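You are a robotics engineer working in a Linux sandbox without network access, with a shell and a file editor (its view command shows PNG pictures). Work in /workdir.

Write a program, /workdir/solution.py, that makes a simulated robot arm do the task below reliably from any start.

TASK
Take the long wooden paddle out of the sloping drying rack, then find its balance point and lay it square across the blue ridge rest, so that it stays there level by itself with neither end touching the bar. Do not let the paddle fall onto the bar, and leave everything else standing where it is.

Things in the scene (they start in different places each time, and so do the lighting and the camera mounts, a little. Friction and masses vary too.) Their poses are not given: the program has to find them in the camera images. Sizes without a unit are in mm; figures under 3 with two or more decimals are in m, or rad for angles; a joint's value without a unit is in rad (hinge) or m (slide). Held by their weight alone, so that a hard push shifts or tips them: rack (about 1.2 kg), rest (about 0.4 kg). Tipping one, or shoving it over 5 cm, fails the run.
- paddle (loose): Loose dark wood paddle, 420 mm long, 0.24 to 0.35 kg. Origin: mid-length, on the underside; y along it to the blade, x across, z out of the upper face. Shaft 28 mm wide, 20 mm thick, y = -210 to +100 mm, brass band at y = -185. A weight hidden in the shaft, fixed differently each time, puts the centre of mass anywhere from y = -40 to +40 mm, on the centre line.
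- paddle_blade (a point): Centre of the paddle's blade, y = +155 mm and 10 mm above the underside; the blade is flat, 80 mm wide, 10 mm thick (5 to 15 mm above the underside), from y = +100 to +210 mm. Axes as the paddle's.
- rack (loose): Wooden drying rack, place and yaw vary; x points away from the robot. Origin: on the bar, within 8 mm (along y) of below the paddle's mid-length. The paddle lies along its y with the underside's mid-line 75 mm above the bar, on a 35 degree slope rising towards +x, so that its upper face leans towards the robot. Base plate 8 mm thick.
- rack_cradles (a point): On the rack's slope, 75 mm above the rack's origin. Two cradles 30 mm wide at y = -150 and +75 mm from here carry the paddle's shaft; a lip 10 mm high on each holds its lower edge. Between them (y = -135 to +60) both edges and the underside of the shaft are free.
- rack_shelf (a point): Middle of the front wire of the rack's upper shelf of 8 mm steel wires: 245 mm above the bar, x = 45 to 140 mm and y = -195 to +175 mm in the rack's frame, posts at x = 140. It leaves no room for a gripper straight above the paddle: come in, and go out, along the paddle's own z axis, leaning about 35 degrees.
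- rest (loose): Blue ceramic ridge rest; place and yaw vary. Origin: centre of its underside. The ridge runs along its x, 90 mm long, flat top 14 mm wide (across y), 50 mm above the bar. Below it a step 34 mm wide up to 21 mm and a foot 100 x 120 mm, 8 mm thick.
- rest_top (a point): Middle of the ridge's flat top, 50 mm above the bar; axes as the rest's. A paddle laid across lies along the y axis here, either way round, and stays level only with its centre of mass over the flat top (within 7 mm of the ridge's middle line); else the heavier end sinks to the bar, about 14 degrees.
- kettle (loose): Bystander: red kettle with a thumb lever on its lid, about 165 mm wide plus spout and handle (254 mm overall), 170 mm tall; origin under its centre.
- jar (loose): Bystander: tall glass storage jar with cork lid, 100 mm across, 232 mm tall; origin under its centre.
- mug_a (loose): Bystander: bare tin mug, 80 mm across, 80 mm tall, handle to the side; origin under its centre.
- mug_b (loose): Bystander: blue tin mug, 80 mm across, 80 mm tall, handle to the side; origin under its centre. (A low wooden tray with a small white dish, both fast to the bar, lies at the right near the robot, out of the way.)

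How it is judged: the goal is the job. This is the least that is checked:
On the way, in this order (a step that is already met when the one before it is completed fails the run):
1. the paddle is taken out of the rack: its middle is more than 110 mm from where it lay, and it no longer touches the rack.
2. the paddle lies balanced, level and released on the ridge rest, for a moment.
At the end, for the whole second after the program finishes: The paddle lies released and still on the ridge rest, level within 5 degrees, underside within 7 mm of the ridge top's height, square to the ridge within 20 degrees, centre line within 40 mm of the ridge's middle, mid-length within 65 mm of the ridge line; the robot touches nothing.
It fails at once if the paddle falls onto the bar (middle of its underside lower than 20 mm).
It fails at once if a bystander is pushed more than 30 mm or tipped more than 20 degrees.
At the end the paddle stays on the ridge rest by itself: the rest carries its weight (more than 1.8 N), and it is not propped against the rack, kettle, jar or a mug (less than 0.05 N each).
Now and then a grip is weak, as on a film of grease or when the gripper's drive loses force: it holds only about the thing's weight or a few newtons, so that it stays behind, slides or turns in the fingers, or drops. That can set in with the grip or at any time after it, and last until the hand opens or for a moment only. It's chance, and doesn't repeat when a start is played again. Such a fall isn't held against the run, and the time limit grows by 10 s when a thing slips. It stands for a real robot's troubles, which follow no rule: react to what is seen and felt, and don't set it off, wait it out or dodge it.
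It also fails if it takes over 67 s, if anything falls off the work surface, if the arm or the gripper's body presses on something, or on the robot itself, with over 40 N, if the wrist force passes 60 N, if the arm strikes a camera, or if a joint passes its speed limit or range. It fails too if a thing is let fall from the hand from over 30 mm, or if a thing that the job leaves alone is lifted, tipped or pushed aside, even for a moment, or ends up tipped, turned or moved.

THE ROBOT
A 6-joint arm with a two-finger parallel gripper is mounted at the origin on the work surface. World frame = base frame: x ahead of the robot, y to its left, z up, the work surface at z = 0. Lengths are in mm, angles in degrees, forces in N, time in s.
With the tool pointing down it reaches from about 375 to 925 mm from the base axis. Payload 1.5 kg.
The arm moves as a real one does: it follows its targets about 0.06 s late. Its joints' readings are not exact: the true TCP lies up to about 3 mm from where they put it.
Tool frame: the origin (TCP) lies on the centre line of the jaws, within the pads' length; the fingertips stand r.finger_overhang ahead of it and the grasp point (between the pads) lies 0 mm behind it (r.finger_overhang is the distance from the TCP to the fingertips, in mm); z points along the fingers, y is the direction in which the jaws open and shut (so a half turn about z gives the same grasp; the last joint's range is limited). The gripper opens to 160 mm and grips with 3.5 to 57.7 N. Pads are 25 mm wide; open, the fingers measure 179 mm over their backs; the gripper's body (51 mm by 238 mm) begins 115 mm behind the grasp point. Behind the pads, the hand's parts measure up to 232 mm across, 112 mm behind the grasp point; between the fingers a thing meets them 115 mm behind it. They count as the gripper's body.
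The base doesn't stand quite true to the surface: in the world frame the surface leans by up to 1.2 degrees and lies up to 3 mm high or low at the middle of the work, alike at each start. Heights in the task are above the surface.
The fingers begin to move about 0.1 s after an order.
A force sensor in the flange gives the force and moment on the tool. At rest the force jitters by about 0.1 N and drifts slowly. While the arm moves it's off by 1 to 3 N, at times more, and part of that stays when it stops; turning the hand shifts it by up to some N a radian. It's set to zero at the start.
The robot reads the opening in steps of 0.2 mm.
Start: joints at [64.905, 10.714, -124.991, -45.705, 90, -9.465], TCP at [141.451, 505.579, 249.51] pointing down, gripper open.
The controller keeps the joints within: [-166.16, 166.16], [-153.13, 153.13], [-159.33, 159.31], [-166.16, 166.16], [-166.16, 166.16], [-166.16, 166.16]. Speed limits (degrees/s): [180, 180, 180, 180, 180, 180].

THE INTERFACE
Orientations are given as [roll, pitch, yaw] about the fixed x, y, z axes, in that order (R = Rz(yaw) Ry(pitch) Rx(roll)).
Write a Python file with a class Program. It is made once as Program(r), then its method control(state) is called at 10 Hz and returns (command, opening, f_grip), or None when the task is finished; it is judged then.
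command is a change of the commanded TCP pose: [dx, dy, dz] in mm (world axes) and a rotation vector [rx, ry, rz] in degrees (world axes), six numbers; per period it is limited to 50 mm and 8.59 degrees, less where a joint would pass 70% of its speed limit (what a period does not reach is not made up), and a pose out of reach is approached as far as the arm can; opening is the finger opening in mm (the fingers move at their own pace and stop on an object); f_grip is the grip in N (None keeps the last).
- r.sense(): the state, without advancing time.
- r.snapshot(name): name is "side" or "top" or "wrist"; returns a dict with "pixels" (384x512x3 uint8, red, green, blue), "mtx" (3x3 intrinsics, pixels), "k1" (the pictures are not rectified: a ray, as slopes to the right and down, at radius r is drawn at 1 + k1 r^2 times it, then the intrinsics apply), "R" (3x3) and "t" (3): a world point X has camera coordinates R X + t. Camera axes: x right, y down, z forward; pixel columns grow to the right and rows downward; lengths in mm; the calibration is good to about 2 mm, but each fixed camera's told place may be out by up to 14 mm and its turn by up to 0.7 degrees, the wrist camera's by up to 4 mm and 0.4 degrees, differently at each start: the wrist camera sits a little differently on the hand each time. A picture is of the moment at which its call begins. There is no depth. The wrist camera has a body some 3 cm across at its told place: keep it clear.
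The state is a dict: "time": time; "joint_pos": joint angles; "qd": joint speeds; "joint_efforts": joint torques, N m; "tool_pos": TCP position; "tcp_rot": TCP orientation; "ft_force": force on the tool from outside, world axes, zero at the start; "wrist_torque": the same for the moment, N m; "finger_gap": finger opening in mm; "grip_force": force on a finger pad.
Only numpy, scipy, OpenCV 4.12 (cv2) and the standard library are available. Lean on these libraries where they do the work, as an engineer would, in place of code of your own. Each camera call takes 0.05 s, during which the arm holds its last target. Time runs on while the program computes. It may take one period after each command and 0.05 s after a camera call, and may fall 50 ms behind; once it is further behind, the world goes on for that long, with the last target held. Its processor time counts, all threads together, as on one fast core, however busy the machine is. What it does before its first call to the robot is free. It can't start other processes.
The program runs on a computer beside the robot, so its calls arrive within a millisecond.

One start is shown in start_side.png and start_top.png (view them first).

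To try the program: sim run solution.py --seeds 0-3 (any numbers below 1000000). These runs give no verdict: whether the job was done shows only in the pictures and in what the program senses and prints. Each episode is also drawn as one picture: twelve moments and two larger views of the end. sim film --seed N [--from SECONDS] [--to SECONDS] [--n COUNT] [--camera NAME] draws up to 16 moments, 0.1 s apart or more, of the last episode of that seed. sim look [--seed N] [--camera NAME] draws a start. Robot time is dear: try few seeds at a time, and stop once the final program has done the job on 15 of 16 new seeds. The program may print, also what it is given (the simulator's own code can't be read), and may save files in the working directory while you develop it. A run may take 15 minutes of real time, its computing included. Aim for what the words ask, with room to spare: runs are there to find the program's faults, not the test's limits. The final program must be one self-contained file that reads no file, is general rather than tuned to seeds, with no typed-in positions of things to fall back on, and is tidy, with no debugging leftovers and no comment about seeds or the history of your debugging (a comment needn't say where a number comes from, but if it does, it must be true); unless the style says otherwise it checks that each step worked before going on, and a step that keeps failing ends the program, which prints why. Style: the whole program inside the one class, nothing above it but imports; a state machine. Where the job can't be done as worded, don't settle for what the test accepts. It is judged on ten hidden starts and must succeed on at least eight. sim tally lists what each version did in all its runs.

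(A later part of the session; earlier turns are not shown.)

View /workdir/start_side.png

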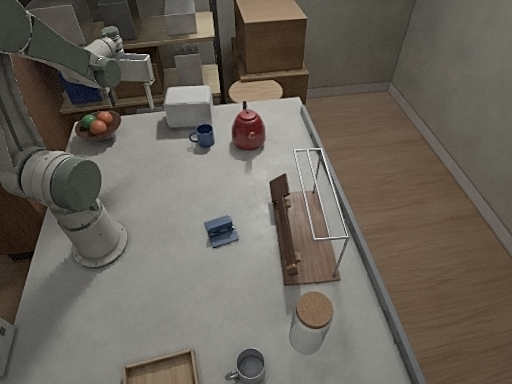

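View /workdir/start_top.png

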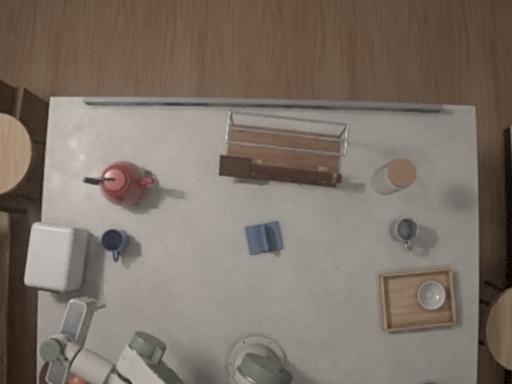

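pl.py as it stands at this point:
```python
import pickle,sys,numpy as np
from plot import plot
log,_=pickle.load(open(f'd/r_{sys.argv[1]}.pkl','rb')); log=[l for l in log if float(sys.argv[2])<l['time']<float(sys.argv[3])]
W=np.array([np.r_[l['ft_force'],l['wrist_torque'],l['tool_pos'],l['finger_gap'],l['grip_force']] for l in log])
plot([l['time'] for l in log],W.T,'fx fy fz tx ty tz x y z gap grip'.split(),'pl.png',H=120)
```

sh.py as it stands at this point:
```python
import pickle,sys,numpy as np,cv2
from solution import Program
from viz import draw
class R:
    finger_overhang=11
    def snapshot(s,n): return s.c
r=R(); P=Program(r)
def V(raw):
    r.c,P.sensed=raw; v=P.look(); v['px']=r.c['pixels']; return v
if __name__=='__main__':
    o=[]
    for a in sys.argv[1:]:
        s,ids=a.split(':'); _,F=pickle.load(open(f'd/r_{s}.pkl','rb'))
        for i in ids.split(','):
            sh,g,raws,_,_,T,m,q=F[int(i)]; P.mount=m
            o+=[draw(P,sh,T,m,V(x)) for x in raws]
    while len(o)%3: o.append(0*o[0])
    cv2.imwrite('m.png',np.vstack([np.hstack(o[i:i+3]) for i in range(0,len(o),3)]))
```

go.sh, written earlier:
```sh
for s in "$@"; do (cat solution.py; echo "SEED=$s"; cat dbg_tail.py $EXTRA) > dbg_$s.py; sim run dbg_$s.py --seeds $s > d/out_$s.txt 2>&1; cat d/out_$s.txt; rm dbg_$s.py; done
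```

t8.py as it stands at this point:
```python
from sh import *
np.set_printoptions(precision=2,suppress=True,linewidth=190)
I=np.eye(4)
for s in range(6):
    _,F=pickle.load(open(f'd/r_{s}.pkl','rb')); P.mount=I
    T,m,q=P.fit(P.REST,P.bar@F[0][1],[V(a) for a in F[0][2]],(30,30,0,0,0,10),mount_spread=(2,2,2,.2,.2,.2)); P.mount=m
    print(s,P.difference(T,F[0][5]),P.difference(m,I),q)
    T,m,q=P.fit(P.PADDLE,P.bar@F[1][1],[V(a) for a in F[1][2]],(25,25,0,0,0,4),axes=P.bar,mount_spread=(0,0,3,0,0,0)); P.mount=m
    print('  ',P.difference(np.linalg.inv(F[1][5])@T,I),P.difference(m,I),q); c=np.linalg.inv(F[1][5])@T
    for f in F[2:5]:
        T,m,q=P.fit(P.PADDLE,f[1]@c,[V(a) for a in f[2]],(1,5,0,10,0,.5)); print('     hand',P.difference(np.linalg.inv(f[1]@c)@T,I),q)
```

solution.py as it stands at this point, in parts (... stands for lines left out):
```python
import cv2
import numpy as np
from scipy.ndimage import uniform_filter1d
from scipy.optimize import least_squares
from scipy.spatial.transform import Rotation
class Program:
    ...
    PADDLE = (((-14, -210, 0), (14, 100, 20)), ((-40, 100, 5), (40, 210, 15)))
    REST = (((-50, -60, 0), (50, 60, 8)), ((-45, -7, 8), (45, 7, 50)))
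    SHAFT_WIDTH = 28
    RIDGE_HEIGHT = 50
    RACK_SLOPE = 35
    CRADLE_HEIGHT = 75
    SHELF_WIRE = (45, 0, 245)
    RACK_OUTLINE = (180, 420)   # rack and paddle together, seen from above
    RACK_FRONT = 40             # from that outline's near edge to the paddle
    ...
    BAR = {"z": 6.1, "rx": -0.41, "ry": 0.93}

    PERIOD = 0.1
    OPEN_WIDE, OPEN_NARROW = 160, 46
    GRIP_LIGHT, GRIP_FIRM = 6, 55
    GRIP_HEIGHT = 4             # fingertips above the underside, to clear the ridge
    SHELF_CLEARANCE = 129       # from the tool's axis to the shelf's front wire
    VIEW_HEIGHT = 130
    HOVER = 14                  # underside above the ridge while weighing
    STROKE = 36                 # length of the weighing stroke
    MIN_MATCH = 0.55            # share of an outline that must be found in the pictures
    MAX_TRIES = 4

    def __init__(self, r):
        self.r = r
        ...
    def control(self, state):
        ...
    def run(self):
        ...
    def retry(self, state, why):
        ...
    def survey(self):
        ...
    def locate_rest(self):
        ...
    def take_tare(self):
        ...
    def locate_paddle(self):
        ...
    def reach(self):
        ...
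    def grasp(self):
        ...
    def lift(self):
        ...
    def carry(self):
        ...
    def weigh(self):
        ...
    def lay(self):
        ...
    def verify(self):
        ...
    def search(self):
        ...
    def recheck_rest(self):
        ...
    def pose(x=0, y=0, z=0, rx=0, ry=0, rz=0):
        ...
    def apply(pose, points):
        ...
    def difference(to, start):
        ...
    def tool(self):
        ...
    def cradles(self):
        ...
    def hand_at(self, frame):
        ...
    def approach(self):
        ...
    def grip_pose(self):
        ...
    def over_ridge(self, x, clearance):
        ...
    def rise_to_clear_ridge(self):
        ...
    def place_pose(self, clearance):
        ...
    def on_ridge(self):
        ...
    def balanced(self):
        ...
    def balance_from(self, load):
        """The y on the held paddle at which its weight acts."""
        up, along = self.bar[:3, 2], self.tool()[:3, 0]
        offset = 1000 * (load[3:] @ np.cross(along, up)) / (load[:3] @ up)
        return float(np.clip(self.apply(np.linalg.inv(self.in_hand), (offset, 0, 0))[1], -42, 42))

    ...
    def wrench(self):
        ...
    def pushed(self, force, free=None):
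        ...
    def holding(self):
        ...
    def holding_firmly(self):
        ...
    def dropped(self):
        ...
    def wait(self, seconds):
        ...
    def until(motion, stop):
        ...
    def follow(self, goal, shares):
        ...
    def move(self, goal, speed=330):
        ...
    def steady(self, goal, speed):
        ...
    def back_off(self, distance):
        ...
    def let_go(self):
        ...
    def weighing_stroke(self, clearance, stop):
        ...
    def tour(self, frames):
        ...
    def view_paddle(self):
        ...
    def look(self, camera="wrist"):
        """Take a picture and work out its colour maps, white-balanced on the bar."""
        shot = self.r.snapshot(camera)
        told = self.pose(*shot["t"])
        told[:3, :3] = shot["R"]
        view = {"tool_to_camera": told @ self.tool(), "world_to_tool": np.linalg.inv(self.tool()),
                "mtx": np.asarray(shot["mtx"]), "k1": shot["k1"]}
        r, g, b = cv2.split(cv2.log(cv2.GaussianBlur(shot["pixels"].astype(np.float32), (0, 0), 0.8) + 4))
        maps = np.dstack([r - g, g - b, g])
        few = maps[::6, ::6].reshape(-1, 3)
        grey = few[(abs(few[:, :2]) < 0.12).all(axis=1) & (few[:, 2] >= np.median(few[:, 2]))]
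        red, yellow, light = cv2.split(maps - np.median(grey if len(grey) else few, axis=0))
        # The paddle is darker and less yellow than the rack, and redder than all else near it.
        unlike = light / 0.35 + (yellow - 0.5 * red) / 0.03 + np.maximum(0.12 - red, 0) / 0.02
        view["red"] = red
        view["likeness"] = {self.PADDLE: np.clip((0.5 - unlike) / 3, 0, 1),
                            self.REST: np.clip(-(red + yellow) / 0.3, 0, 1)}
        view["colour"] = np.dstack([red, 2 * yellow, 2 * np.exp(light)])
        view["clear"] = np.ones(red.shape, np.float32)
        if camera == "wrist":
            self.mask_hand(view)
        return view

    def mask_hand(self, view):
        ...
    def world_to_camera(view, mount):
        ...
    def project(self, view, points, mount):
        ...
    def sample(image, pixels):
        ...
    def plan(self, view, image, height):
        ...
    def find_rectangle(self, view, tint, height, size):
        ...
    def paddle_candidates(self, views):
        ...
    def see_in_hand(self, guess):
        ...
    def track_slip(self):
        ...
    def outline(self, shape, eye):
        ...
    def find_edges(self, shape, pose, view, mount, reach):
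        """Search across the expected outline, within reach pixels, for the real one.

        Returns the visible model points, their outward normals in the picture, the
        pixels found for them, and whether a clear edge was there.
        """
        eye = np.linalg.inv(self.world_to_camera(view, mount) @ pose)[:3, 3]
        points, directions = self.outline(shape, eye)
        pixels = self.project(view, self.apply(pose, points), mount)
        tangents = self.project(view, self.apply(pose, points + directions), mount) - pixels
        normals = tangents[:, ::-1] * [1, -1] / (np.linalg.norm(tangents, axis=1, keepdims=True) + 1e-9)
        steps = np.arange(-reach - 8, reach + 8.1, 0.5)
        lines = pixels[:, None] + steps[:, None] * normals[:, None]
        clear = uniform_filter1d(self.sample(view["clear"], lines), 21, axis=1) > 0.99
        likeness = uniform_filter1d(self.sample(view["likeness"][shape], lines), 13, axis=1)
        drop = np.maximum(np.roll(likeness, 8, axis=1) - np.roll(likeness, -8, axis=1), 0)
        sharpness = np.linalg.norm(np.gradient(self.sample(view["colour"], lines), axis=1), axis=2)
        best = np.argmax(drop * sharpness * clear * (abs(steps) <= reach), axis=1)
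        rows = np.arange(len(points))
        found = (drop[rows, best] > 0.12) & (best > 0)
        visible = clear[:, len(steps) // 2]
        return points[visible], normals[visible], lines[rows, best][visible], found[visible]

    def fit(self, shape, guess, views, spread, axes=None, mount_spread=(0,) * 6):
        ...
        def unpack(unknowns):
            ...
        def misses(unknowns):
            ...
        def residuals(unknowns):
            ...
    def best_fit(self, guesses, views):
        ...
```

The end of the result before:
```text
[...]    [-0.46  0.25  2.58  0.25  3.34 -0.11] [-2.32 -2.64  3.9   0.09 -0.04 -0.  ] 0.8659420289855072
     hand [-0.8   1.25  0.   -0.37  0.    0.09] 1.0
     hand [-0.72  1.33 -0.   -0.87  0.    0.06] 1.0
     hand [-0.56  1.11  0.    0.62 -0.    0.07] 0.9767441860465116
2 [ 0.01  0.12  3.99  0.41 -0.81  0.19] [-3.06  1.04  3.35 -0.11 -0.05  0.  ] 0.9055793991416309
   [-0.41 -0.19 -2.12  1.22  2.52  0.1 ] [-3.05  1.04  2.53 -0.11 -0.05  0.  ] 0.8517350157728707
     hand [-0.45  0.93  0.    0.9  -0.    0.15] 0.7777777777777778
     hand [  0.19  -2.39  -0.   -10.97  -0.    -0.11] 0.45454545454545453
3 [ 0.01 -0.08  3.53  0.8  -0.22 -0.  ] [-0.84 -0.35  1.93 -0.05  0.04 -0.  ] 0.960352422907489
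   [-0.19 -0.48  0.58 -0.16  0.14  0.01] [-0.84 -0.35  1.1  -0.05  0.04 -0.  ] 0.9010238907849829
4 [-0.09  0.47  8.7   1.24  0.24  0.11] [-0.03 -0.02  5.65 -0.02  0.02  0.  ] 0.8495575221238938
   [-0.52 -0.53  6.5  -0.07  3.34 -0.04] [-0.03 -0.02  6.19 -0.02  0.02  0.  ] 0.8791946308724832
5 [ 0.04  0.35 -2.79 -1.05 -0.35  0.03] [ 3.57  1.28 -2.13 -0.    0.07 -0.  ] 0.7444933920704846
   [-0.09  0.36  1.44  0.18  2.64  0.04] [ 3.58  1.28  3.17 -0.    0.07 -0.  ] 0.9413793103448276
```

```bash
cd /workdir; cat > x2.py <<'E'
B2=Program
class Program(B2):
    def verify(s):
        n=yield from super().verify()
        if n is None:
            s.opening=120
            yield from s.move(s.over_ridge(s.STROKE,s.HOVER+3),speed=200)
            t=yield from s.weighing_stroke(s.HOVER+3,lambda:False)
            d=t-s.tare; print('retare',d[:3],d[3:]*1000,'mm',1000*d[3:]@s.tool()[:3,1]/3)
        return n
E
EXTRA=x2.py bash go.sh 2 3 4 5 6 7
```

```text
seed 2: ran (38.87 s, 0.17 s of it while the program computed)
  peaks (forces smoothed over 0.04 s; joint_speed as a share of its limit): {'wrist_N': 4.86, 'joint_speed': 0.58}
  printed:
    [0.0] survey gap 159.9 g 0 bal 0.0
    [0.1] locate_rest gap 159.9 g 0 bal 0.0
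       rest [458.86  14.97  -1.46  -0.43   0.92  -2.15] mount [-3.08  1.04  3.59 -0.1  -0.06  0.  ] 0.91
    [8.6] take_tare gap 159.9 g 0 bal 0.0
    [12.1] locate_paddle gap 159.9 g 0 bal 0.0
       paddle d [-16.81  -4.41  11.77   0.19   0.     0.26] vs rest [199.75 -44.34  75.    -1.4  -34.98  -4.43] 0.9
    [15.7] reach gap 159.9 g 0 bal 0.0
    [18.4] grasp gap 46.0 g 0 bal 0.0
       paddle d [-0.17  0.67  0.    0.37  0.    0.13] vs rest [199.66 -43.66  74.9   -1.08 -34.99  -4.2 ] 1.0
    [19.4] lift gap 27.7 g 55 bal 0.0
       paddle d [-0.02  0.13 -0.   -0.25 -0.   -0.08] vs rest [195.03 -43.73  82.85  -1.32 -35.1   -4.37] 0.91
       load [-0.03 -0.25 -3.86] [ 91.67 436.13  -6.45] -> -10.1
    [21.4] carry gap 27.7 g 55 bal -10.1
       paddle d [ 0.25  0.33  0.   -1.17  0.   -0.07] vs rest [36.98  0.48 63.64 -0.86 -0.1   0.01] 1.0
    [22.8] weigh gap 27.7 g 55 bal -10.1
       paddle d [ 0.14  0.32  0.   -1.13 -0.   -0.08] vs rest [ 0.59  0.65 63.83 -0.77  0.01 -0.  ] 0.98
       load [-0.08 -0.01 -2.98] [35.74 -2.44 -1.47] -> -11.7
    [25.7] lay gap 27.7 g 55 bal -11.7
    [29.6] verify gap 46.0 g 0 bal -11.7
       paddle d [ 0.64  0.13  0.45 -0.34  1.3  -0.12] vs rest [ 0.64 11.86 50.45 -0.34  1.3  -0.12] 0.84
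       paddle d [ 0.8  -0.12  0.94 13.47  1.18  0.08] vs rest [ 0.8  11.84 50.94 -0.53  1.18 -0.07] 0.83
       paddle d [  0.61   0.13   0.19 -14.28   1.18  -0.29] vs rest [ 0.61 11.81 50.22 -0.28  1.21 -0.14] 0.83
    Done: the paddle lies level on the ridge, balanced at y = -11.7 mm.
    retare [ 0.    0.21 -0.08] [-3.77 -0.4   1.69] mm -1.2578386705282687
    [37.6] gap 119.9 g 0 bal -11.7
seed 2 drawn, picture: /workdir/pics/film_13_2.png
1 run
seed 3: ran (47.4 s, 0.15 s of it while the program computed)
  peaks (forces smoothed over 0.04 s; joint_speed as a share of its limit): {'wrist_N': 4.77, 'joint_speed': 0.49}
  printed:
    [0.0] survey gap 159.9 g 0 bal 0.0
    [0.1] locate_rest gap 159.9 g 0 bal 0.0
       rest [434.38 -22.58  -0.79  -0.43   0.92  -1.97] mount [-0.86 -0.37  2.03 -0.03  0.03 -0.  ] 0.96
    [8.7] take_tare gap 159.9 g 0 bal 0.0
    [12.3] locate_paddle gap 159.9 g 0 bal 0.0
       paddle d [-4.43 14.8   3.1   0.22 -0.    0.32] vs rest [214.48 -21.29  75.     1.16 -34.99   3.69] 0.93
    [15.9] reach gap 159.9 g 0 bal 0.0
    [18.4] grasp gap 46.0 g 0 bal 0.0
    20.9 s: the grip is not firm; going to 'locate_paddle'.
    [20.9] locate_paddle gap 46.0 g 0 bal 0.0
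       paddle d [ 0.21  0.16 -0.14 -0.01  0.   -0.02] vs rest [214.72 -21.12  75.     1.16 -34.99   3.67] 0.92
    [24.4] reach gap 159.9 g 0 bal 0.0
    [27.0] grasp gap 46.0 g 0 bal 0.0
       paddle d [ 0.2   1.19 -0.    0.86 -0.    0.02] vs rest [214.8  -19.92  75.12   1.98 -34.96   3.96] 0.88
    [28.0] lift gap 27.7 g 55 bal 0.0
       paddle d [ 0.    0.11  0.    0.39 -0.    0.01] vs rest [209.87 -20.61  82.69   2.33 -35.01   4.07] 0.86
       load [ 0.45  0.24 -3.3 ] [-54.02 419.36  -6.38] -> 12.3
    [30.0] carry gap 27.7 g 55 bal 12.3
       paddle d [-0.07  0.15  0.   -0.4  -0.   -0.05] vs rest [37.35  0.91 63.64  0.41 -0.11 -0.03] 0.91
    [31.5] weigh gap 27.7 g 55 bal 12.3
       paddle d [-0.11  0.14  0.   -0.39  0.   -0.08] vs rest [ 0.87  1.4  63.69  0.48  0.01 -0.06] 0.91
       load [ 0.12 -0.05 -2.88] [-46.1    1.26  -1.28] -> 16.0
    [34.5] lay gap 27.7 g 55 bal 16.0
    [38.3] verify gap 46.0 g 0 bal 16.0
       paddle d [ 0.69 -0.36  2.72 -0.31 -1.66 -0.04] vs rest [  0.69 -16.33  52.72  -0.31  -1.66  -0.04] 0.92
       paddle d [ 0.58 -1.29  3.99 12.95  0.47  0.1 ] vs rest [  0.58 -16.26  54.18  -1.05   0.48   0.04] 0.9
       paddle d [  0.7    0.31   2.82 -14.34  -1.55   0.15] vs rest [  0.7  -16.35  52.82  -0.34  -1.55  -0.04] 0.91
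    Done: the paddle lies level on the ridge, balanced at y = +16.0 mm.
    retare [0.02 0.07 0.13] [ 2.14  0.67 -0.28] mm 0.70565576928007
    [46.1] gap 119.9 g 0 bal 16.0
seed 3 drawn, picture: /workdir/pics/film_14_3.png
1 run
seed 4: ran (49.03 s, 0.17 s of it while the program computed)
  peaks (forces smoothed over 0.04 s; joint_speed as a share of its limit): {'wrist_N': 5.85, 'joint_speed': 0.56}
  printed:
    [0.0] survey gap 159.9 g 0 bal 0.0
    [0.1] locate_rest gap 159.9 g 0 bal 0.0
       rest [453.45  89.93  -1.9   -0.42   0.92  -1.78] mount [ 0.03 -0.03  5.81 -0.02  0.02  0.  ] 0.83
    [8.2] take_tare gap 159.9 g 0 bal 0.0
    [11.8] locate_paddle gap 159.9 g 0 bal 0.0
       paddle d [ 7.93  0.54 -5.56  0.67 -0.    0.95] vs rest [239.71 -90.5   75.    -1.5  -34.98  -4.75] 0.85
    [15.5] reach gap 159.9 g 0 bal 0.0
    [18.1] grasp gap 46.0 g 0 bal 0.0
       paddle d [-0.13  0.85  0.    1.55 -0.    0.04] vs rest [239.67 -89.64  74.92  -0.01 -35.04  -4.24] 0.81
    [19.1] lift gap 27.7 g 55 bal 0.0
       paddle d [-0.09 -0.48  0.   -4.52  0.    0.1 ] vs rest [234.9  -89.64  82.77  -4.4  -34.96  -5.54] 0.96
    21.9 s: the paddle slipped as it was lifted; going to 'locate_paddle'.
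    [21.9] locate_paddle gap 46.0 g 0 bal 0.0
       paddle d [ 0.58  0.22 -0.4  -0.3  -0.   -0.43] vs rest [240.43 -90.34  75.    -1.66 -34.97  -5.26] 0.86
    [25.4] reach gap 159.9 g 0 bal 0.0
    [28.1] grasp gap 46.0 g 0 bal 0.0
       paddle d [-0.04  1.02  0.    2.74  0.    0.03] vs rest [240.49 -89.32  74.98   0.98 -35.09  -4.39] 0.72
    [29.1] lift gap 27.7 g 55 bal 0.0
       paddle d [-0.17  0.14  0.   -1.23 -0.    0.01] vs rest [235.72 -88.79  82.83  -0.2  -35.15  -4.79] 0.95
       load [ 0.19  0.17 -3.37] [-11.98 414.89   2.3 ] -> 19.1
    [31.1] carry gap 27.7 g 55 bal 19.1
       paddle d [ 0.08  0.44  0.   -2.88 -0.    0.01] vs rest [37.16  0.8  63.47 -0.15 -0.06 -0.02] 0.95
    [32.9] weigh gap 27.7 g 55 bal 19.1
       paddle d [ 0.06  0.42  0.   -2.69  0.   -0.02] vs rest [ 0.75  1.46 63.86  0.06 -0.    0.01] 1.0
       load [-0.02 -0.1  -2.93] [-75.29   6.08   0.79] -> 25.8
    [35.9] lay gap 27.7 g 55 bal 25.8
    [39.9] verify gap 46.0 g 0 bal 25.8
       paddle d [-0.44 -0.13  1.26 -0.29  3.48 -0.27] vs rest [ -0.44 -25.9   51.26  -0.29   3.48  -0.27] 0.81
       paddle d [ 0.29 -1.31  4.27 12.55  2.95  0.3 ] vs rest [  0.29 -26.01  54.46  -1.44   2.96  -0.06] 0.81
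       paddle d [ -0.47   0.14   1.06 -14.19   3.36  -0.7 ] vs rest [ -0.47 -25.9   51.06  -0.19   3.41  -0.29] 0.81
    Done: the paddle lies level on the ridge, balanced at y = +25.8 mm.
    retare [-0.08 -0.15  0.02] [-2.34  5.5  -1.69] mm -0.8261633173931607
    [47.7] gap 119.9 g 0 bal 25.8
seed 4 drawn, picture: /workdir/pics/film_15_4.png
1 run
seed 5: ran (64.24 s, 0.29 s of it while the program computed)
  peaks (forces smoothed over 0.04 s; joint_speed as a share of its limit): {'wrist_N': 4.44, 'joint_speed': 0.66}
  printed:
    [0.0] survey gap 159.9 g 0 bal 0.0
    [0.1] locate_rest gap 159.9 g 0 bal 0.0
       rest [472.89  33.6   -1.82  -0.42   0.92  -1.75] mount [ 3.63  1.39 -1.91 -0.01  0.06  0.  ] 0.76
    [8.6] take_tare gap 159.9 g 0 bal 0.0
    [12.2] locate_paddle gap 159.9 g 0 bal 0.0
       paddle d [-0.65  0.15  0.46  0.22  0.    0.32] vs rest [210.    10.83  75.    -0.49 -35.    -1.57] 0.97
    [15.7] reach gap 159.9 g 0 bal 0.0
    [18.4] grasp gap 46.0 g 0 bal 0.0
       paddle d [-0.12  1.45  0.   -0.18  0.   -0.04] vs rest [209.94  12.28  74.93  -0.65 -35.    -1.66] 0.93
    [19.4] lift gap 27.7 g 55 bal 0.0
       paddle d [-0.06  0.16 -0.    0.21  0.   -0.07] vs rest [205.27  12.4   82.84  -0.45 -35.12  -1.67] 0.9
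       load [-0.03  0.06 -2.98] [124.15 366.91   0.32] -> -34.4
    [21.4] carry gap 27.7 g 55 bal -34.4
       paddle d [-0.08 -0.34  0.    1.4   0.   -0.07] vs rest [36.81  0.38 63.67  1.21 -0.11 -0.21] 0.98
    [22.8] weigh gap 27.7 g 55 bal -34.4
       paddle d [-0.12 -0.17 -0.    0.91  0.   -0.06] vs rest [ 0.37  1.19 63.81  0.72  0.01 -0.12] 1.0
       load [-0.1  -0.25 -2.68] [71.3   5.72  3.65] -> -26.4
    [25.7] lay gap 27.7 g 55 bal -26.4
    [29.6] verify gap 46.0 g 0 bal -26.4
       paddle d [ -0.01 -21.41   2.8   14.26   0.35  -0.09] vs rest [-0.01  5.04 52.8  14.26  0.35 -0.09] 0.9
       paddle d [  0.19 -22.08  -1.54  27.68   0.44   0.1 ] vs rest [ 0.19  4.65 53.85 13.68  0.45  0.05] 0.9
       paddle d [  0.02 -20.11   7.98   0.25   0.37  -0.12] vs rest [ 0.02  5.   52.88 14.25  0.38 -0.08] 0.9
    33.1 s: the paddle did not stay level; going to 'recheck_rest'.
    [33.1] recheck_rest gap 159.9 g 0 bal -26.4
       rest [473.97  33.45  -1.83  -0.43   0.92  -1.99] mount [ 3.64  1.39  4.22 -0.01  0.06  0.  ] 0.75
    [34.5] take_tare gap 159.9 g 0 bal -26.4
    [38.3] locate_paddle gap 159.9 g 0 bal -26.4
       paddle d [ 0.22 -0.26  0.57  0.05 -0.27  0.01] vs rest [-0.9   4.76 53.29 14.31  0.11  0.12] 0.91
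    [41.8] reach gap 159.9 g 0 bal -26.4
    [44.5] grasp gap 46.0 g 0 bal -26.4
       paddle d [-0.4   1.07  0.    0.23 -0.    0.02] vs rest [-1.29  5.79 53.55 14.55  0.11  0.14] 1.0
    [45.5] lift gap 27.7 g 55 bal -26.4
       paddle d [-0.09  0.24 -0.   -0.52 -0.   -0.04] vs rest [-1.02  3.35 62.05 14.03  0.11  0.06] 1.0
       load [-0.45  0.3  -2.76] [-57.1    6.92 -11.88] -> 19.9
    [47.2] carry gap 27.7 g 55 bal 19.9
       paddle d [ 0.01 -0.02  0.    0.38  0.   -0.  ] vs rest [35.2   0.67 64.54  0.6  -0.03 -0.04] 1.0
    [48.0] weigh gap 27.7 g 55 bal 19.9
       paddle d [-0.14  0.06  0.    0.11 -0.   -0.06] vs rest [ 0.26  1.14 63.83  0.35  0.01 -0.03] 1.0
       load [-0.24 -0.07 -2.53] [73.06 10.22 -5.61] -> -28.7
    [50.8] lay gap 27.7 g 55 bal -33.7
    [54.9] verify gap 46.0 g 0 bal -33.7
       paddle d [ 0.26 -0.56  0.78 -0.14  0.19 -0.09] vs rest [ 0.26 33.16 50.78 -0.14  0.19 -0.09] 0.91
       paddle d [ 0.28 -0.83  0.8  13.82  0.23 -0.05] vs rest [ 0.28 33.12 50.98 -0.18  0.22 -0.08] 0.91
       paddle d [  0.27  -0.39   0.97 -14.06   0.1   -0.11] vs rest [ 0.27 33.12 50.85 -0.06  0.11 -0.09] 0.91
    Done: the paddle lies level on the ridge, balanced at y = -33.7 mm.
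    retare [-0.16  0.01  0.05] [-2.31 12.8  -5.84] mm -0.8876802843401536
    [62.9] gap 119.9 g 0 bal -33.7
seed 5 drawn, picture: /workdir/pics/film_16_5.png
1 run
seed 6: ran (39.27 s, 0.17 s of it while the program computed)
  peaks (forces smoothed over 0.04 s; joint_speed as a share of its limit): {'wrist_N': 4.88, 'joint_speed': 0.63}
  printed:
    [0.0] survey gap 159.9 g 0 bal 0.0
    [0.1] locate_rest gap 159.9 g 0 bal 0.0
       rest [435.25 -96.87  -0.27  -0.54   0.86 -16.41] mount [-1.42  0.94  0.39  0.03  0.01 -0.  ] 0.8
    [8.9] take_tare gap 159.9 g 0 bal 0.0
    [12.6] locate_paddle gap 159.9 g 0 bal 0.0
       paddle d [-2.86  8.94  2.   -0.04 -0.   -0.06] vs rest [207.35 130.68  75.     4.52 -34.8   14.33] 0.82
    [16.0] reach gap 159.9 g 0 bal 0.0
    [18.6] grasp gap 46.0 g 0 bal 0.0
       paddle d [-0.05  0.88  0.   -0.45 -0.    0.06] vs rest [207.08 131.52  74.97   4.07 -34.86  14.25] 0.83
    [19.6] lift gap 27.7 g 55 bal 0.0
       paddle d [ 0.01 -0.1   0.   -0.11  0.    0.02] vs rest [202.48 129.85  82.64   3.97 -34.95  14.21] 0.81
       load [ 0.09  0.01 -3.57] [ -9.05 450.09  -0.67] -> 6.2
    [21.6] carry gap 27.7 g 55 bal 6.2
       paddle d [ 0.16 -0.15 -0.    0.28 -0.   -0.01] vs rest [37.14  1.41 63.51 -0.15 -0.09  0.14] 1.0
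    [23.2] weigh gap 27.7 g 55 bal 6.2
       paddle d [ 0.12 -0.22  0.    0.3  -0.   -0.02] vs rest [ 1.02  0.67 63.92 -0.14 -0.03  0.04] 1.0
       load [ 0.13  0.11 -3.21] [-29.13   7.04   8.54] -> 9.4
    [26.2] lay gap 27.7 g 55 bal 9.4
    [30.1] verify gap 46.0 g 0 bal 9.4
       paddle d [-0.12 -0.8   3.28 -1.12  3.12 -0.03] vs rest [ -0.12 -10.19  53.28  -1.12   3.12  -0.03] 0.86
       paddle d [-0.03 -1.65  3.3  12.79  3.09  0.37] vs rest [ -0.03 -10.19  53.6   -1.21   3.1   -0.01] 0.86
       paddle d [ -0.16  -0.08   3.14 -14.97   3.08  -0.43] vs rest [ -0.16 -10.22  53.03  -0.97   3.1   -0.05] 0.86
    Done: the paddle lies level on the ridge, balanced at y = +9.4 mm.
    retare [ 0.06  0.15 -0.26] [8.71 2.22 5.19] mm 2.552939169156993
    [38.0] gap 119.9 g 0 bal 9.4
seed 6 drawn, picture: /workdir/pics/film_17_6.png
1 run
seed 7: ran (39.24 s, 0.14 s of it while the program computed)
  peaks (forces smoothed over 0.04 s; joint_speed as a share of its limit): {'wrist_N': 4.86, 'joint_speed': 0.7}
  printed:
    [0.0] survey gap 159.9 g 0 bal 0.0
    [0.1] locate_rest gap 159.9 g 0 bal 0.0
       rest [450.35 -41.91  -0.91  -0.47   0.9   -7.82] mount [-1.36 -0.83  2.22 -0.11 -0.05  0.  ] 0.89
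    [8.8] take_tare gap 159.9 g 0 bal 0.0
    [12.4] locate_paddle gap 159.9 g 0 bal 0.0
       paddle d [-4.65  3.71  3.26 -0.11  0.   -0.16] vs rest [208.8  133.04  75.     1.11 -34.99   3.51] 0.81
    [15.8] reach gap 159.9 g 0 bal 0.0
    [18.4] grasp gap 46.0 g 0 bal 0.0
       paddle d [-0.45  2.59  0.    0.98 -0.    0.22] vs rest [208.27 135.6   74.74   1.99 -34.96   4.02] 0.7
    [19.4] lift gap 27.7 g 55 bal 0.0
       paddle d [-0.06  0.69  0.   -0.48  0.   -0.03] vs rest [203.29 136.57  82.56   1.56 -35.08   3.87] 0.71
       load [ 0.36  0.1  -3.51] [-30.82 426.13  -6.28] -> 17.6
    [21.4] carry gap 27.7 g 55 bal 17.6
       paddle d [ 0.07 -1.21  0.   -0.55  0.   -0.04] vs rest [36.68  2.28 63.48  0.47 -0.08  0.27] 1.0
    [23.2] weigh gap 27.7 g 55 bal 17.6
       paddle d [ 0.08 -1.13  0.   -0.69 -0.   -0.02] vs rest [ 0.62  1.35 63.88  0.29 -0.03  0.18] 1.0
       load [-0.02 -0.11 -2.94] [-59.04  14.24   2.51] -> 20.6
    [26.2] lay gap 27.7 g 55 bal 20.6
    [30.1] verify gap 46.0 g 0 bal 20.6
       paddle d [ 0.66 -0.21  4.68 -1.37  0.04  0.15] vs rest [  0.66 -20.85  54.68  -1.37   0.04   0.15] 0.94
       paddle d [ 0.4  -1.43  5.11 12.18  1.98  0.42] vs rest [  0.4  -20.79  55.31  -1.82   2.02   0.18] 0.94
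       paddle d [  0.57   0.81   4.01 -15.11  -0.07   0.12] vs rest [  0.57 -20.82  54.08  -1.11  -0.09   0.11] 0.93
    Done: the paddle lies level on the ridge, balanced at y = +20.6 mm.
    retare [-0.14 -0.02  0.09] [1.02 5.43 0.02] mm 0.08957699249454402
    [37.9] gap 119.9 g 0 bal 20.6
seed 7 drawn, picture: /workdir/pics/film_18_7.png
1 run
```

```bash
cd /workdir; python3 pl.py 5 22.9 30; sim film --seed 5 --from 27.6 --to 30.6 --n 12 --camera wrist; python3 sh.py 4:2,3,5,6 7:2,3 5:0
```

View /workdir/pl.png

View /workdir/m.png

```text
picture: /workdir/pics/part_0_5.png
```

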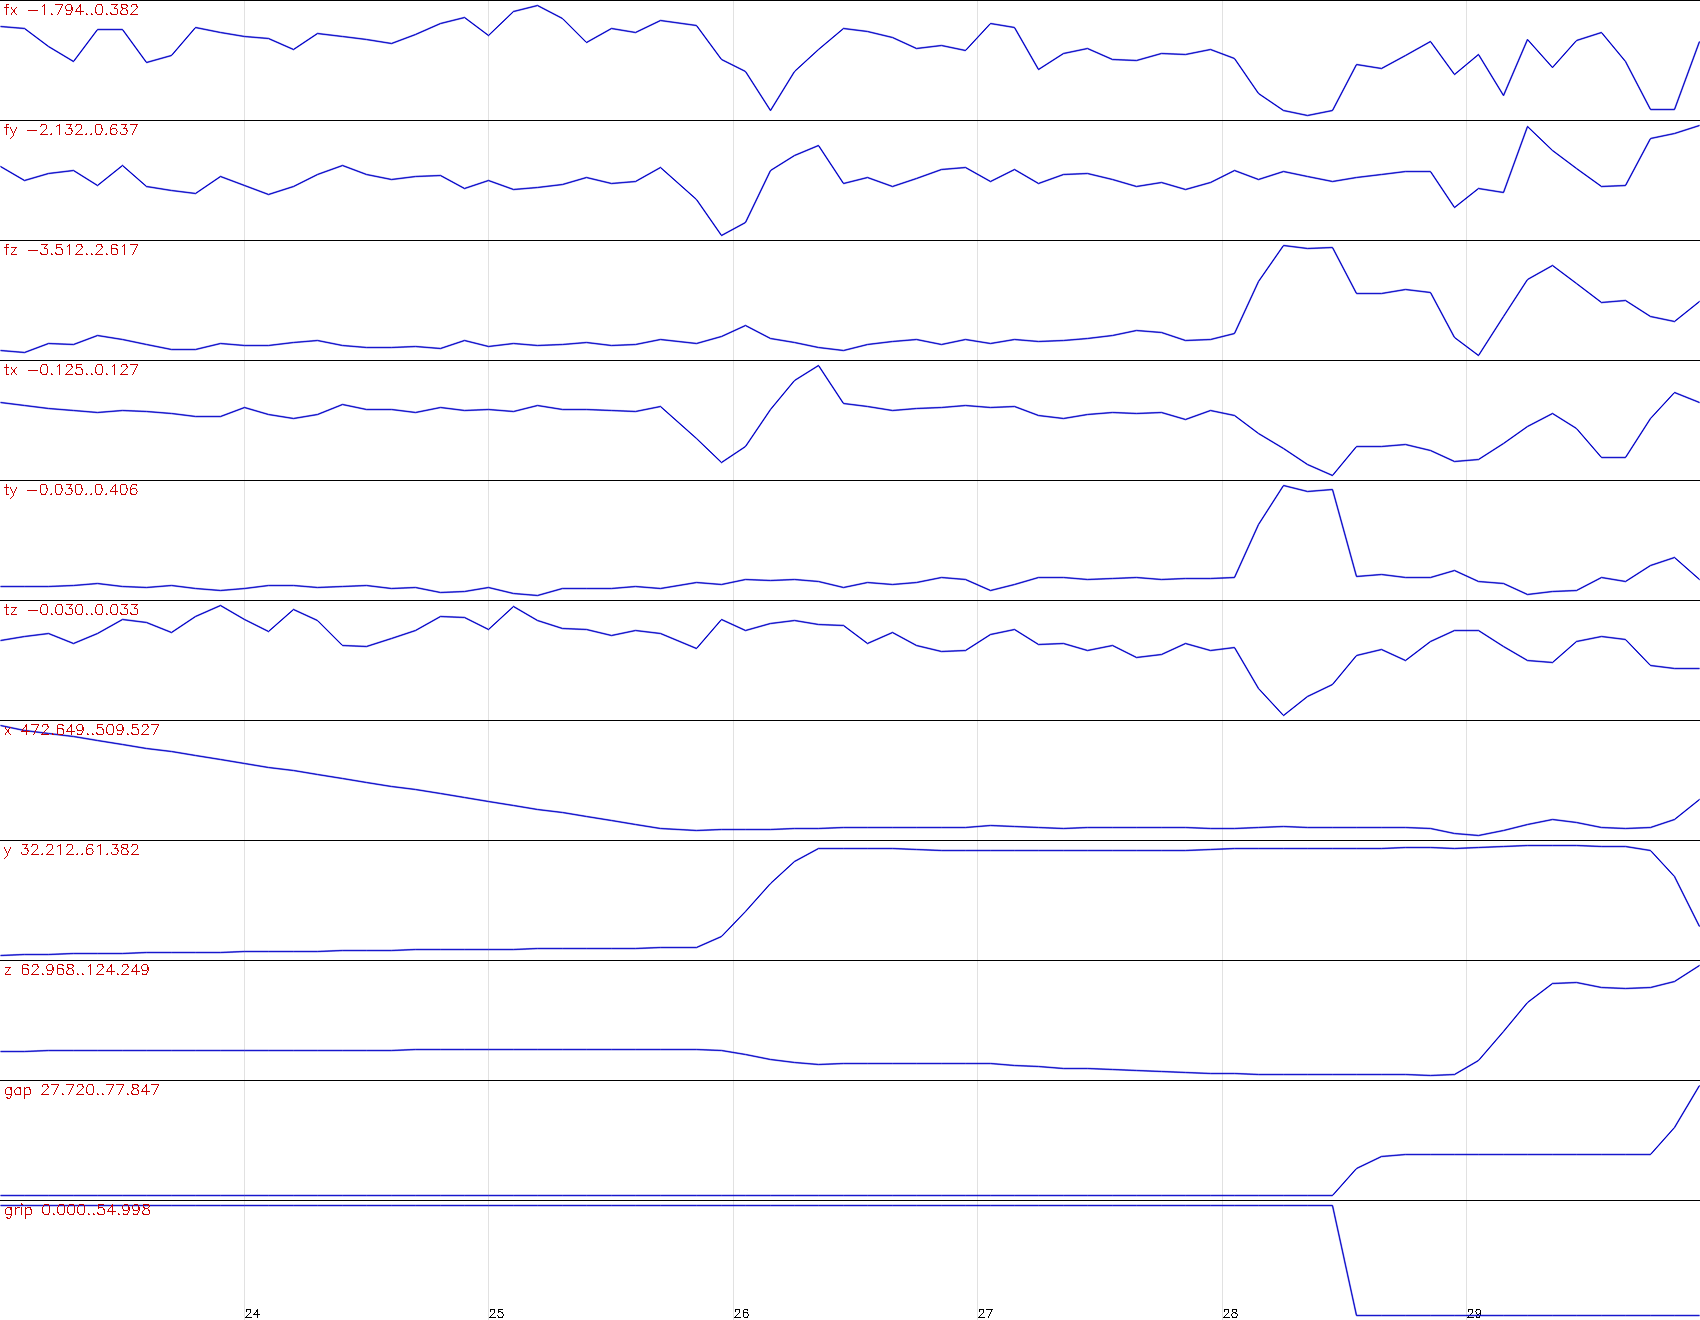

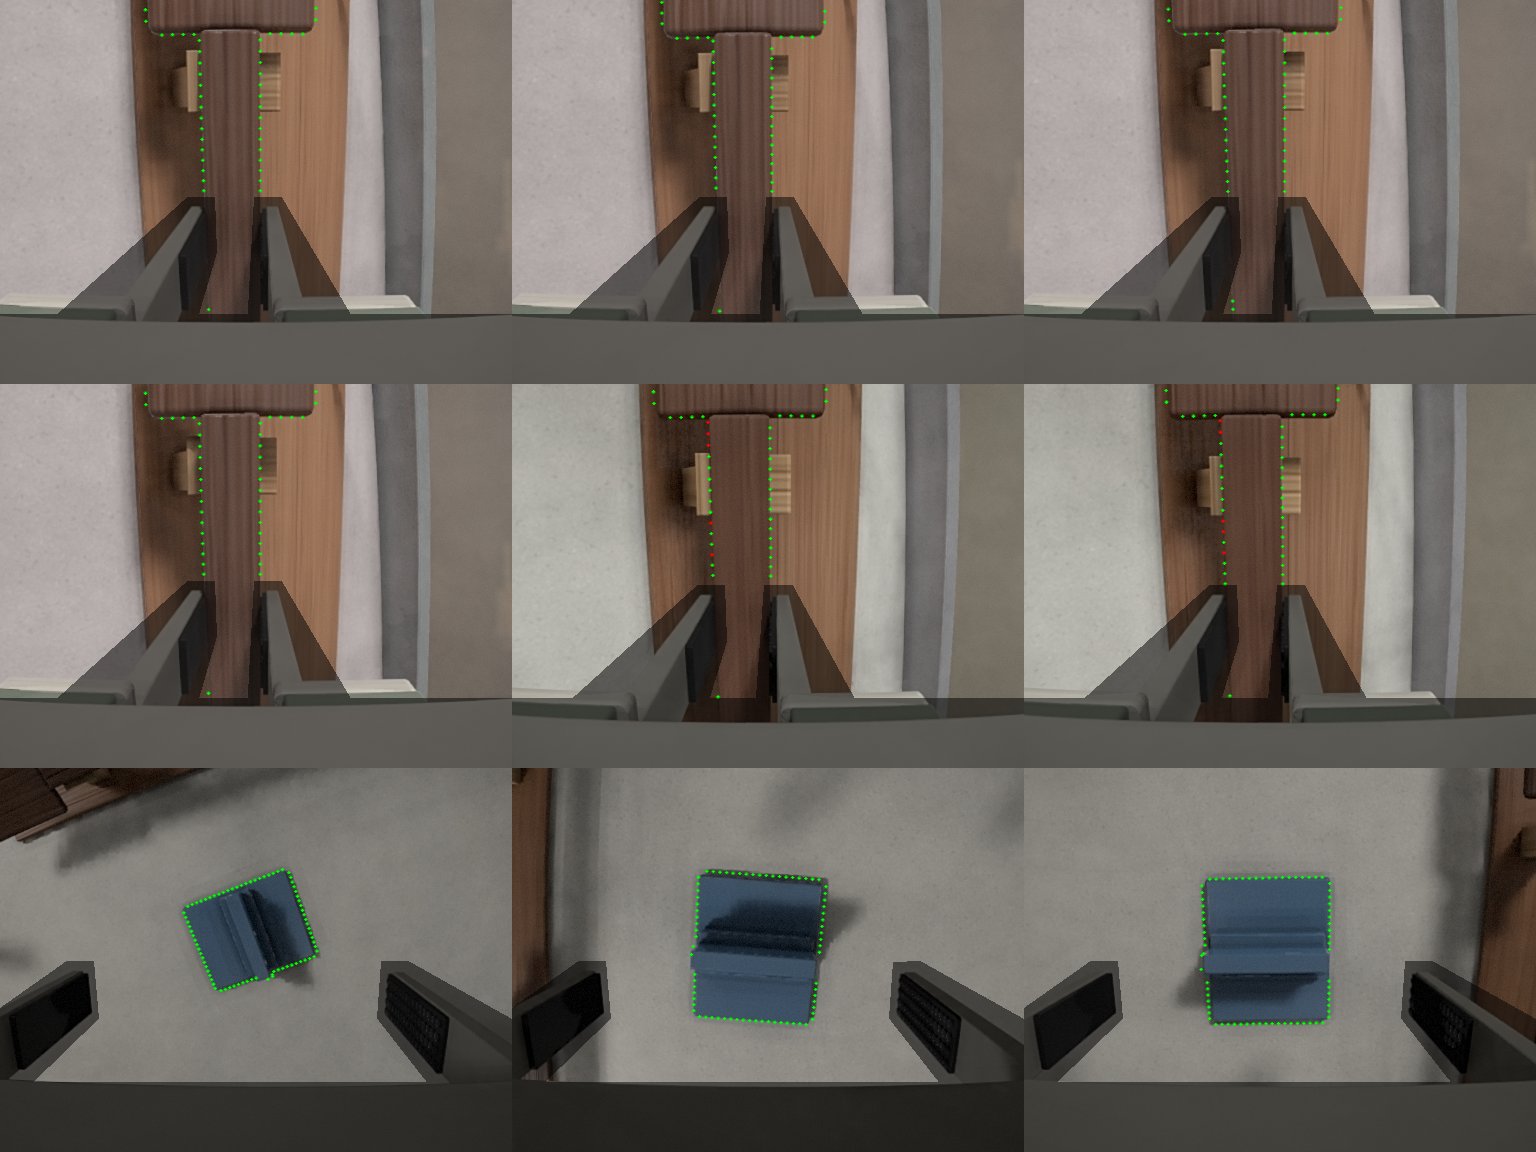

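```bash
cd /workdir; python3 - <<'E'
s=open('solution.py').read()
s=s.replace('''        view["colour"] = np.dstack([red, 2 * yellow, 2 * np.exp(light)])
''','''        # The rest's edges are told by tint alone, as its own shadow borders on them.
        view["contrast"] = {self.PADDLE: np.dstack([red, 2 * yellow, 2 * np.exp(light)]),
                            self.REST: np.dstack([red, yellow]) * np.exp(light)[..., None]}
''').replace('view["colour"], lines','view["contrast"][shape], lines')
s=s.replace('''        up, along = self.bar[:3, 2], self.tool()[:3, 0]
        offset = 1000 * (load[3:] @ np.cross(along, up)) / (load[:3] @ up)
''','''        up, (along, _, ahead) = self.bar[:3, 2], self.tool()[:3, :3].T
        level = along - (along @ up) * up
        lever = 1000 * np.cross(up, load[3:]) / (load[:3] @ up)
        offset = (lever - self.SENSOR_TO_PADDLE * ahead) @ level / (along @ level)
''').replace('''    VIEW_HEIGHT = 130
''','''    SENSOR_TO_PADDLE = 230      # along the tool's axis
    VIEW_HEIGHT = 130
''')
open('solution.py','w').write(s)
E
cat > t9.py <<'E'
from sh import *
np.set_printoptions(precision=2,suppress=True,linewidth=190)
I=np.eye(4)
for s in range(2,8):
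    _,F=pickle.load(open(f'd/r_{s}.pkl','rb')); P.mount=I
    T,m,q=P.fit(P.REST,F[0][1],[V(a) for a in F[0][2]],(30,30,0,0,0,10),mount_spread=(2,2,2,.2,.2,.2))
    print(s,P.difference(T,F[0][5]),P.difference(m,I),P.difference(F[1][6],I)[:3],round(q,2),round(F[0][7],2))
E
python3 t9.py
cat > x3.py <<'E'
B2=Program
class Program(B2):
    def lay(s):
        b0=s.balance; s.fit=lambda *a,**k:Base.fit(s,*a,**k)
        for sg in (1,-1):
            for d in (3.5,5,6.5,8,9.5,11):
                s.balance=b0+sg*d
                yield from s.move(s.place_pose(2.5),speed=80)
                landed=s.pushed(2,(yield from s.wait(0.1)))
                yield from s.until(s.steady(s.place_pose(-8),5),landed)
                a,_=s.see_in_hand(s.seen_in_hand)
                s.opening=32; yield from s.wait(0.4); s.opening=0; yield from s.wait(0.3)
                b,_=s.see_in_hand(a); s.seen_in_hand=b; c=np.linalg.inv(a)@b; e=s.difference(c,np.eye(4))
                print('TRY',sg*d,e[[1,3]])
                if abs(e[3])>1.8:
                    s.in_hand=s.in_hand@c; yield from s.back_off(6); break
                yield np.array([0,0,2.5,0,0,0]); yield np.zeros(6)
E
EXTRA=x3.py bash go.sh 5 7 2 4 | grep -E "seed|TRY|load|s:"
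```

```text
2 [-0.17  0.13  0.   -0.   -0.   -0.03] [-3.42  0.99  4.83 -0.06 -0.06  0.  ] [-3.08  1.04  2.76] 1.0 0.91
3 [ 0.06  0.36 -0.   -0.   -0.   -0.11] [-1.32 -0.5   3.13  0.03  0.   -0.  ] [-0.86 -0.37  1.57] 1.0 0.96
4 [ 0.05  0.02 -0.   -0.   -0.   -0.09] [-0.46 -0.19  7.26  0.01  0.02  0.  ] [ 0.03 -0.02  6.17] 0.93 0.83
5 [ 1.32  1.61 -0.03 -0.   -0.   -0.2 ] [ 2.15  1.11  4.51 -0.02  0.08 -0.  ] [3.64 1.39 4.22] 0.99 0.76
6 [-0.24  0.31  0.   -0.   -0.   -0.05] [-1.65  0.75  1.63 -0.01 -0.01 -0.  ] [-1.42  0.94  0.33] 1.0 0.8
7 [-0.15  0.31  0.    0.    0.    0.02] [-1.75 -0.9   3.09 -0.06 -0.06  0.  ] [-1.36 -0.83  2.45] 1.0 0.89
seed 5: ran (34.25 s)
       load [ 0.53  0.03 -2.44] [ 50.71 208.85  72.56] -> -15.1
       load [-0.1  -0.25 -2.68] [74.94  5.27  3.66] -> -27.7
    TRY 3.5 [ 2.75 20.68]
    TRY -3.5 [ 2.33 12.22]
seed 5 drawn, picture: /workdir/pics/film_19_5.png
seed 7: ran (37.95 s)
       load [ 0.38  0.1  -3.49] [-29.6  425.51  -6.45] -> 17.3
       load [-0.02 -0.11 -2.95] [-58.02  14.08   2.48] -> 20.3
    TRY 3.5 [0.72 0.78]
    TRY 5 [0.25 0.34]
    TRY 6.5 [-0.25  3.06]
    TRY -3.5 [-0.49 -2.74]
seed 7 drawn, picture: /workdir/pics/film_20_7.png
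seed 2: ran (39.45 s)
       load [-0.   -0.25 -3.88] [ 92.06 435.47  -7.04] -> -10.1
       load [-0.07 -0.02 -2.98] [36.78 -3.28 -1.47] -> -12.1
    TRY 3.5 [-0.04  0.49]
    TRY 5 [-0.29  1.36]
    TRY 6.5 [-0.55  7.4 ]
    TRY -3.5 [-0.21 -0.59]
    TRY -5 [  5.15 -19.26]
seed 2 drawn, picture: /workdir/pics/film_21_2.png
seed 4: ran (37.25 s)
       load [ 0.09  0.43 -3.3 ] [ -7.74 421.7    5.67] -> 17.2
       load [ 0.03 -0.05 -2.83] [-71.52   6.58   0.85] -> 25.3
    TRY 3.5 [0.52 1.11]
    TRY 5 [ 0.13 -0.14]
    TRY 6.5 [0.03 3.51]
    TRY -3.5 [ 0.21 -2.8 ]
seed 4 drawn, picture: /workdir/pics/film_22_4.png
```

View /workdir/pics/part_0_5.png

```bash
cd /workdir; cat > t10.py <<'E'
from sh import *
np.set_printoptions(precision=2,suppress=True,linewidth=190)
for s in sys.argv[1:]:
    log,F=pickle.load(open(f'd/r_{s}.pkl','rb')); rest=F[0][5]; Rr=rest[:3,:3]; print(s)
    w=lambda l:np.r_[l['ft_force']@Rr,1000*l['wrist_torque']@Rr]
    for i in range(1,len(log)-4):
        if log[i]['grip_force']>3 and log[i+1]['grip_force']<1 and log[i]['tag'][:3] in('lay','rel'):
            P.sensed=log[i]; a=P.difference(np.linalg.inv(rest)@P.tool(),P.hand_at(np.eye(4))); P.sensed=log[i+3]; b=P.difference(np.linalg.inv(rest)@P.tool(),P.hand_at(np.eye(4)))
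            print(' ',round(log[i]['time'],1),a[:4],(b-a)[:3],w(log[i])-(w(log[i+2])+w(log[i+3]))/2)
    for tag in ('take_tare/weighing_stroke','weigh/weighing_stroke'):
        W=np.array([w(l) for l in log if l['tag']==tag][5:]); A=W-W.mean(0); print('  ',tag[:5],W.mean(0),W.std(0),np.linalg.lstsq(A[:,:3],A[:,3],rcond=None)[0])
E
python3 t10.py 5 7 2 4 6 3
```

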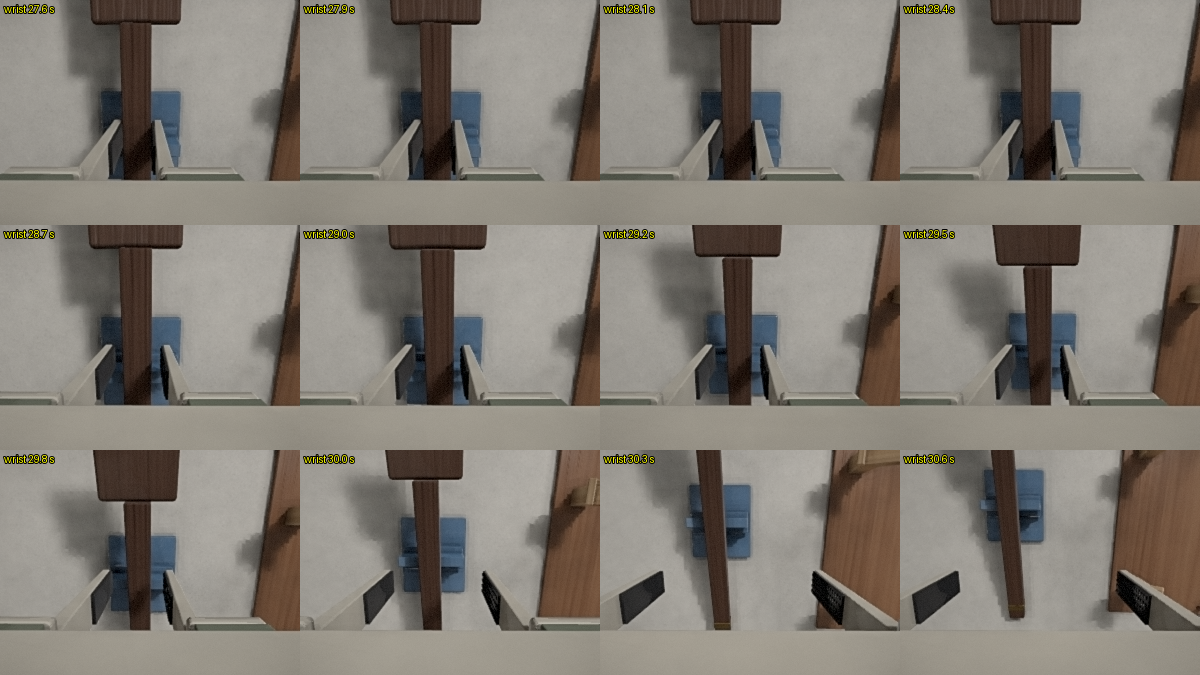

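```text
5
  27.5 [ 0.5  23.75 65.21 -0.04] [ 0.   -0.03 -0.11] [ -0.85   0.09   1.47  33.96 277.01 -27.1 ]
  31.8 [  0.26  33.75  57.14 -20.68] [ 0.87 -0.22  0.65] [ -0.05   0.11  -2.28 292.46   5.97  -0.23]
   take_ [ -0.06  -0.49  -0.24 -49.13 -10.23  16.35] [ 0.2   0.26  0.21  9.64 11.34  5.5 ] [-4.81 27.15  2.6 ]
   weigh [-0.12 -0.76 -2.94 24.87 -2.45 21.3 ] [ 0.27  0.2   0.18  7.78 11.62  6.29] [ 10.01  19.26 -10.37]
7
  28.0 [  0.47 -22.83  65.04   0.07] [-0.45 -0.73 -0.41] [ -1.08   0.5    3.34 271.78 306.46  29.15]
  30.4 [  0.77 -25.17  64.6   -0.01] [-0.08 -0.08 -0.14] [ -0.73  -0.14   1.83  66.94 237.33  17.57]
  32.9 [  0.88 -27.02  64.24  -0.  ] [-0.29 -0.   -0.06] [ -0.65   0.12   0.33   3.63 147.88  11.02]
  35.5 [  0.63 -16.74  65.44  -3.13] [-0.12  0.58 -0.23] [ -0.82  -0.16   2.23 -45.64 242.29   2.37]
   take_ [  0.15   0.1   -0.29 -17.8  -12.39  -4.31] [0.27 0.3  0.18 5.95 5.35 5.1 ] [-5.41  7.41  9.52]
   weigh [  0.21   0.02  -3.25 -77.81  -7.44  -3.36] [0.17 0.19 0.31 4.02 6.37 4.17] [5.27 5.72 5.72]
2
  27.3 [ 0.93  8.84 65.42 -0.02] [0.12 0.02 0.07] [ -0.56   0.15   0.37  30.64 180.44   3.25]
  29.6 [ 1.1   6.85 65.4  -0.04] [-0.47  0.15 -0.53] [ -1.41   0.24   3.68  11.19 319.87 -18.91]
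  32.0 [ 1.22  5.26 64.78 -0.05] [-0.81  0.24 -0.53] [ -0.9   -0.03   2.76  -4.   203.03  -6.05]
  35.1 [ 0.65 18.1  62.65 -7.43] [-0.11  0.16 -0.03] [ -0.51   0.04   0.17  -4.36 154.45 -29.68]
  37.0 [ 1.39 19.46 66.71 -7.5 ] [-0.05  0.43 -0.17] [  -0.82    0.2     2.14 -189.94  245.68  -54.16]
   take_ [  0.48   0.03  -0.22 -22.32   2.66   4.29] [0.2  0.2  0.24 2.24 5.57 4.14] [0.53 1.8  2.97]
   weigh [ 0.47  0.06 -3.21 14.94  0.78  3.47] [0.2  0.25 0.32 4.76 4.76 4.29] [-4.63 -4.45 -5.57]
4
  27.7 [  0.36 -27.97  65.31   0.04] [-0.01 -0.37 -0.1 ] [ -0.65   0.24   1.6   60.9  204.13  19.76]
  30.0 [  0.69 -30.08  64.99   0.02] [-0.14  0.05 -0.1 ] [ -0.6   -0.54   1.5  -62.24 217.22  15.72]
  32.4 [  1.08 -31.99  64.68   0.03] [-0.31 -0.06 -0.06] [ -0.35   0.13  -0.55 -16.5  122.4   17.48]
  34.8 [  0.77 -21.86  66.41  -3.55] [-0.57  0.08 -0.66] [ -1.72  -0.04   4.56 -73.76 394.59   6.68]
   take_ [  1.06  -0.55  -0.26 -37.59 -40.47   8.65] [0.25 0.29 0.17 5.57 6.55 3.94] [ 2.14  7.57 -4.24]
   weigh [   1.14   -0.56   -3.1  -109.19  -35.87    8.1 ] [0.21 0.21 0.2  5.31 7.8  4.07] [ 8.86 13.31  0.13]
6
  28.8 [-0.09 -9.25 65.09 -0.  ] [ 0.08 -0.04  0.04] [-0.06  0.17 -0.41 24.83 72.75 10.83]
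   take_ [  0.19  -0.31  -0.02 -28.06 -16.5   -0.6 ] [0.27 0.14 0.16 5.64 6.34 5.35] [ -0.25   0.67 -21.95]
   weigh [  0.33  -0.14  -3.21 -59.08 -19.13   7.11] [0.22 0.29 0.21 5.84 6.32 5.75] [-3.41  4.55 -5.33]
3
  37.1 [  0.28 -15.89  65.23  -0.02] [-0.08 -0.03 -0.08] [ -0.69   0.01   0.2   49.02 167.79   5.51]
   take_ [ -0.06  -0.08  -0.67 -23.85  -1.38   0.49] [0.23 0.2  0.23 3.42 4.62 3.57] [ 0.87  0.02 -1.77]
   weigh [  0.11  -0.09  -3.55 -70.41  -2.45  -1.91] [0.21 0.29 0.2  4.1  4.9  4.54] [ 6.66 -1.2  -0.36]
```

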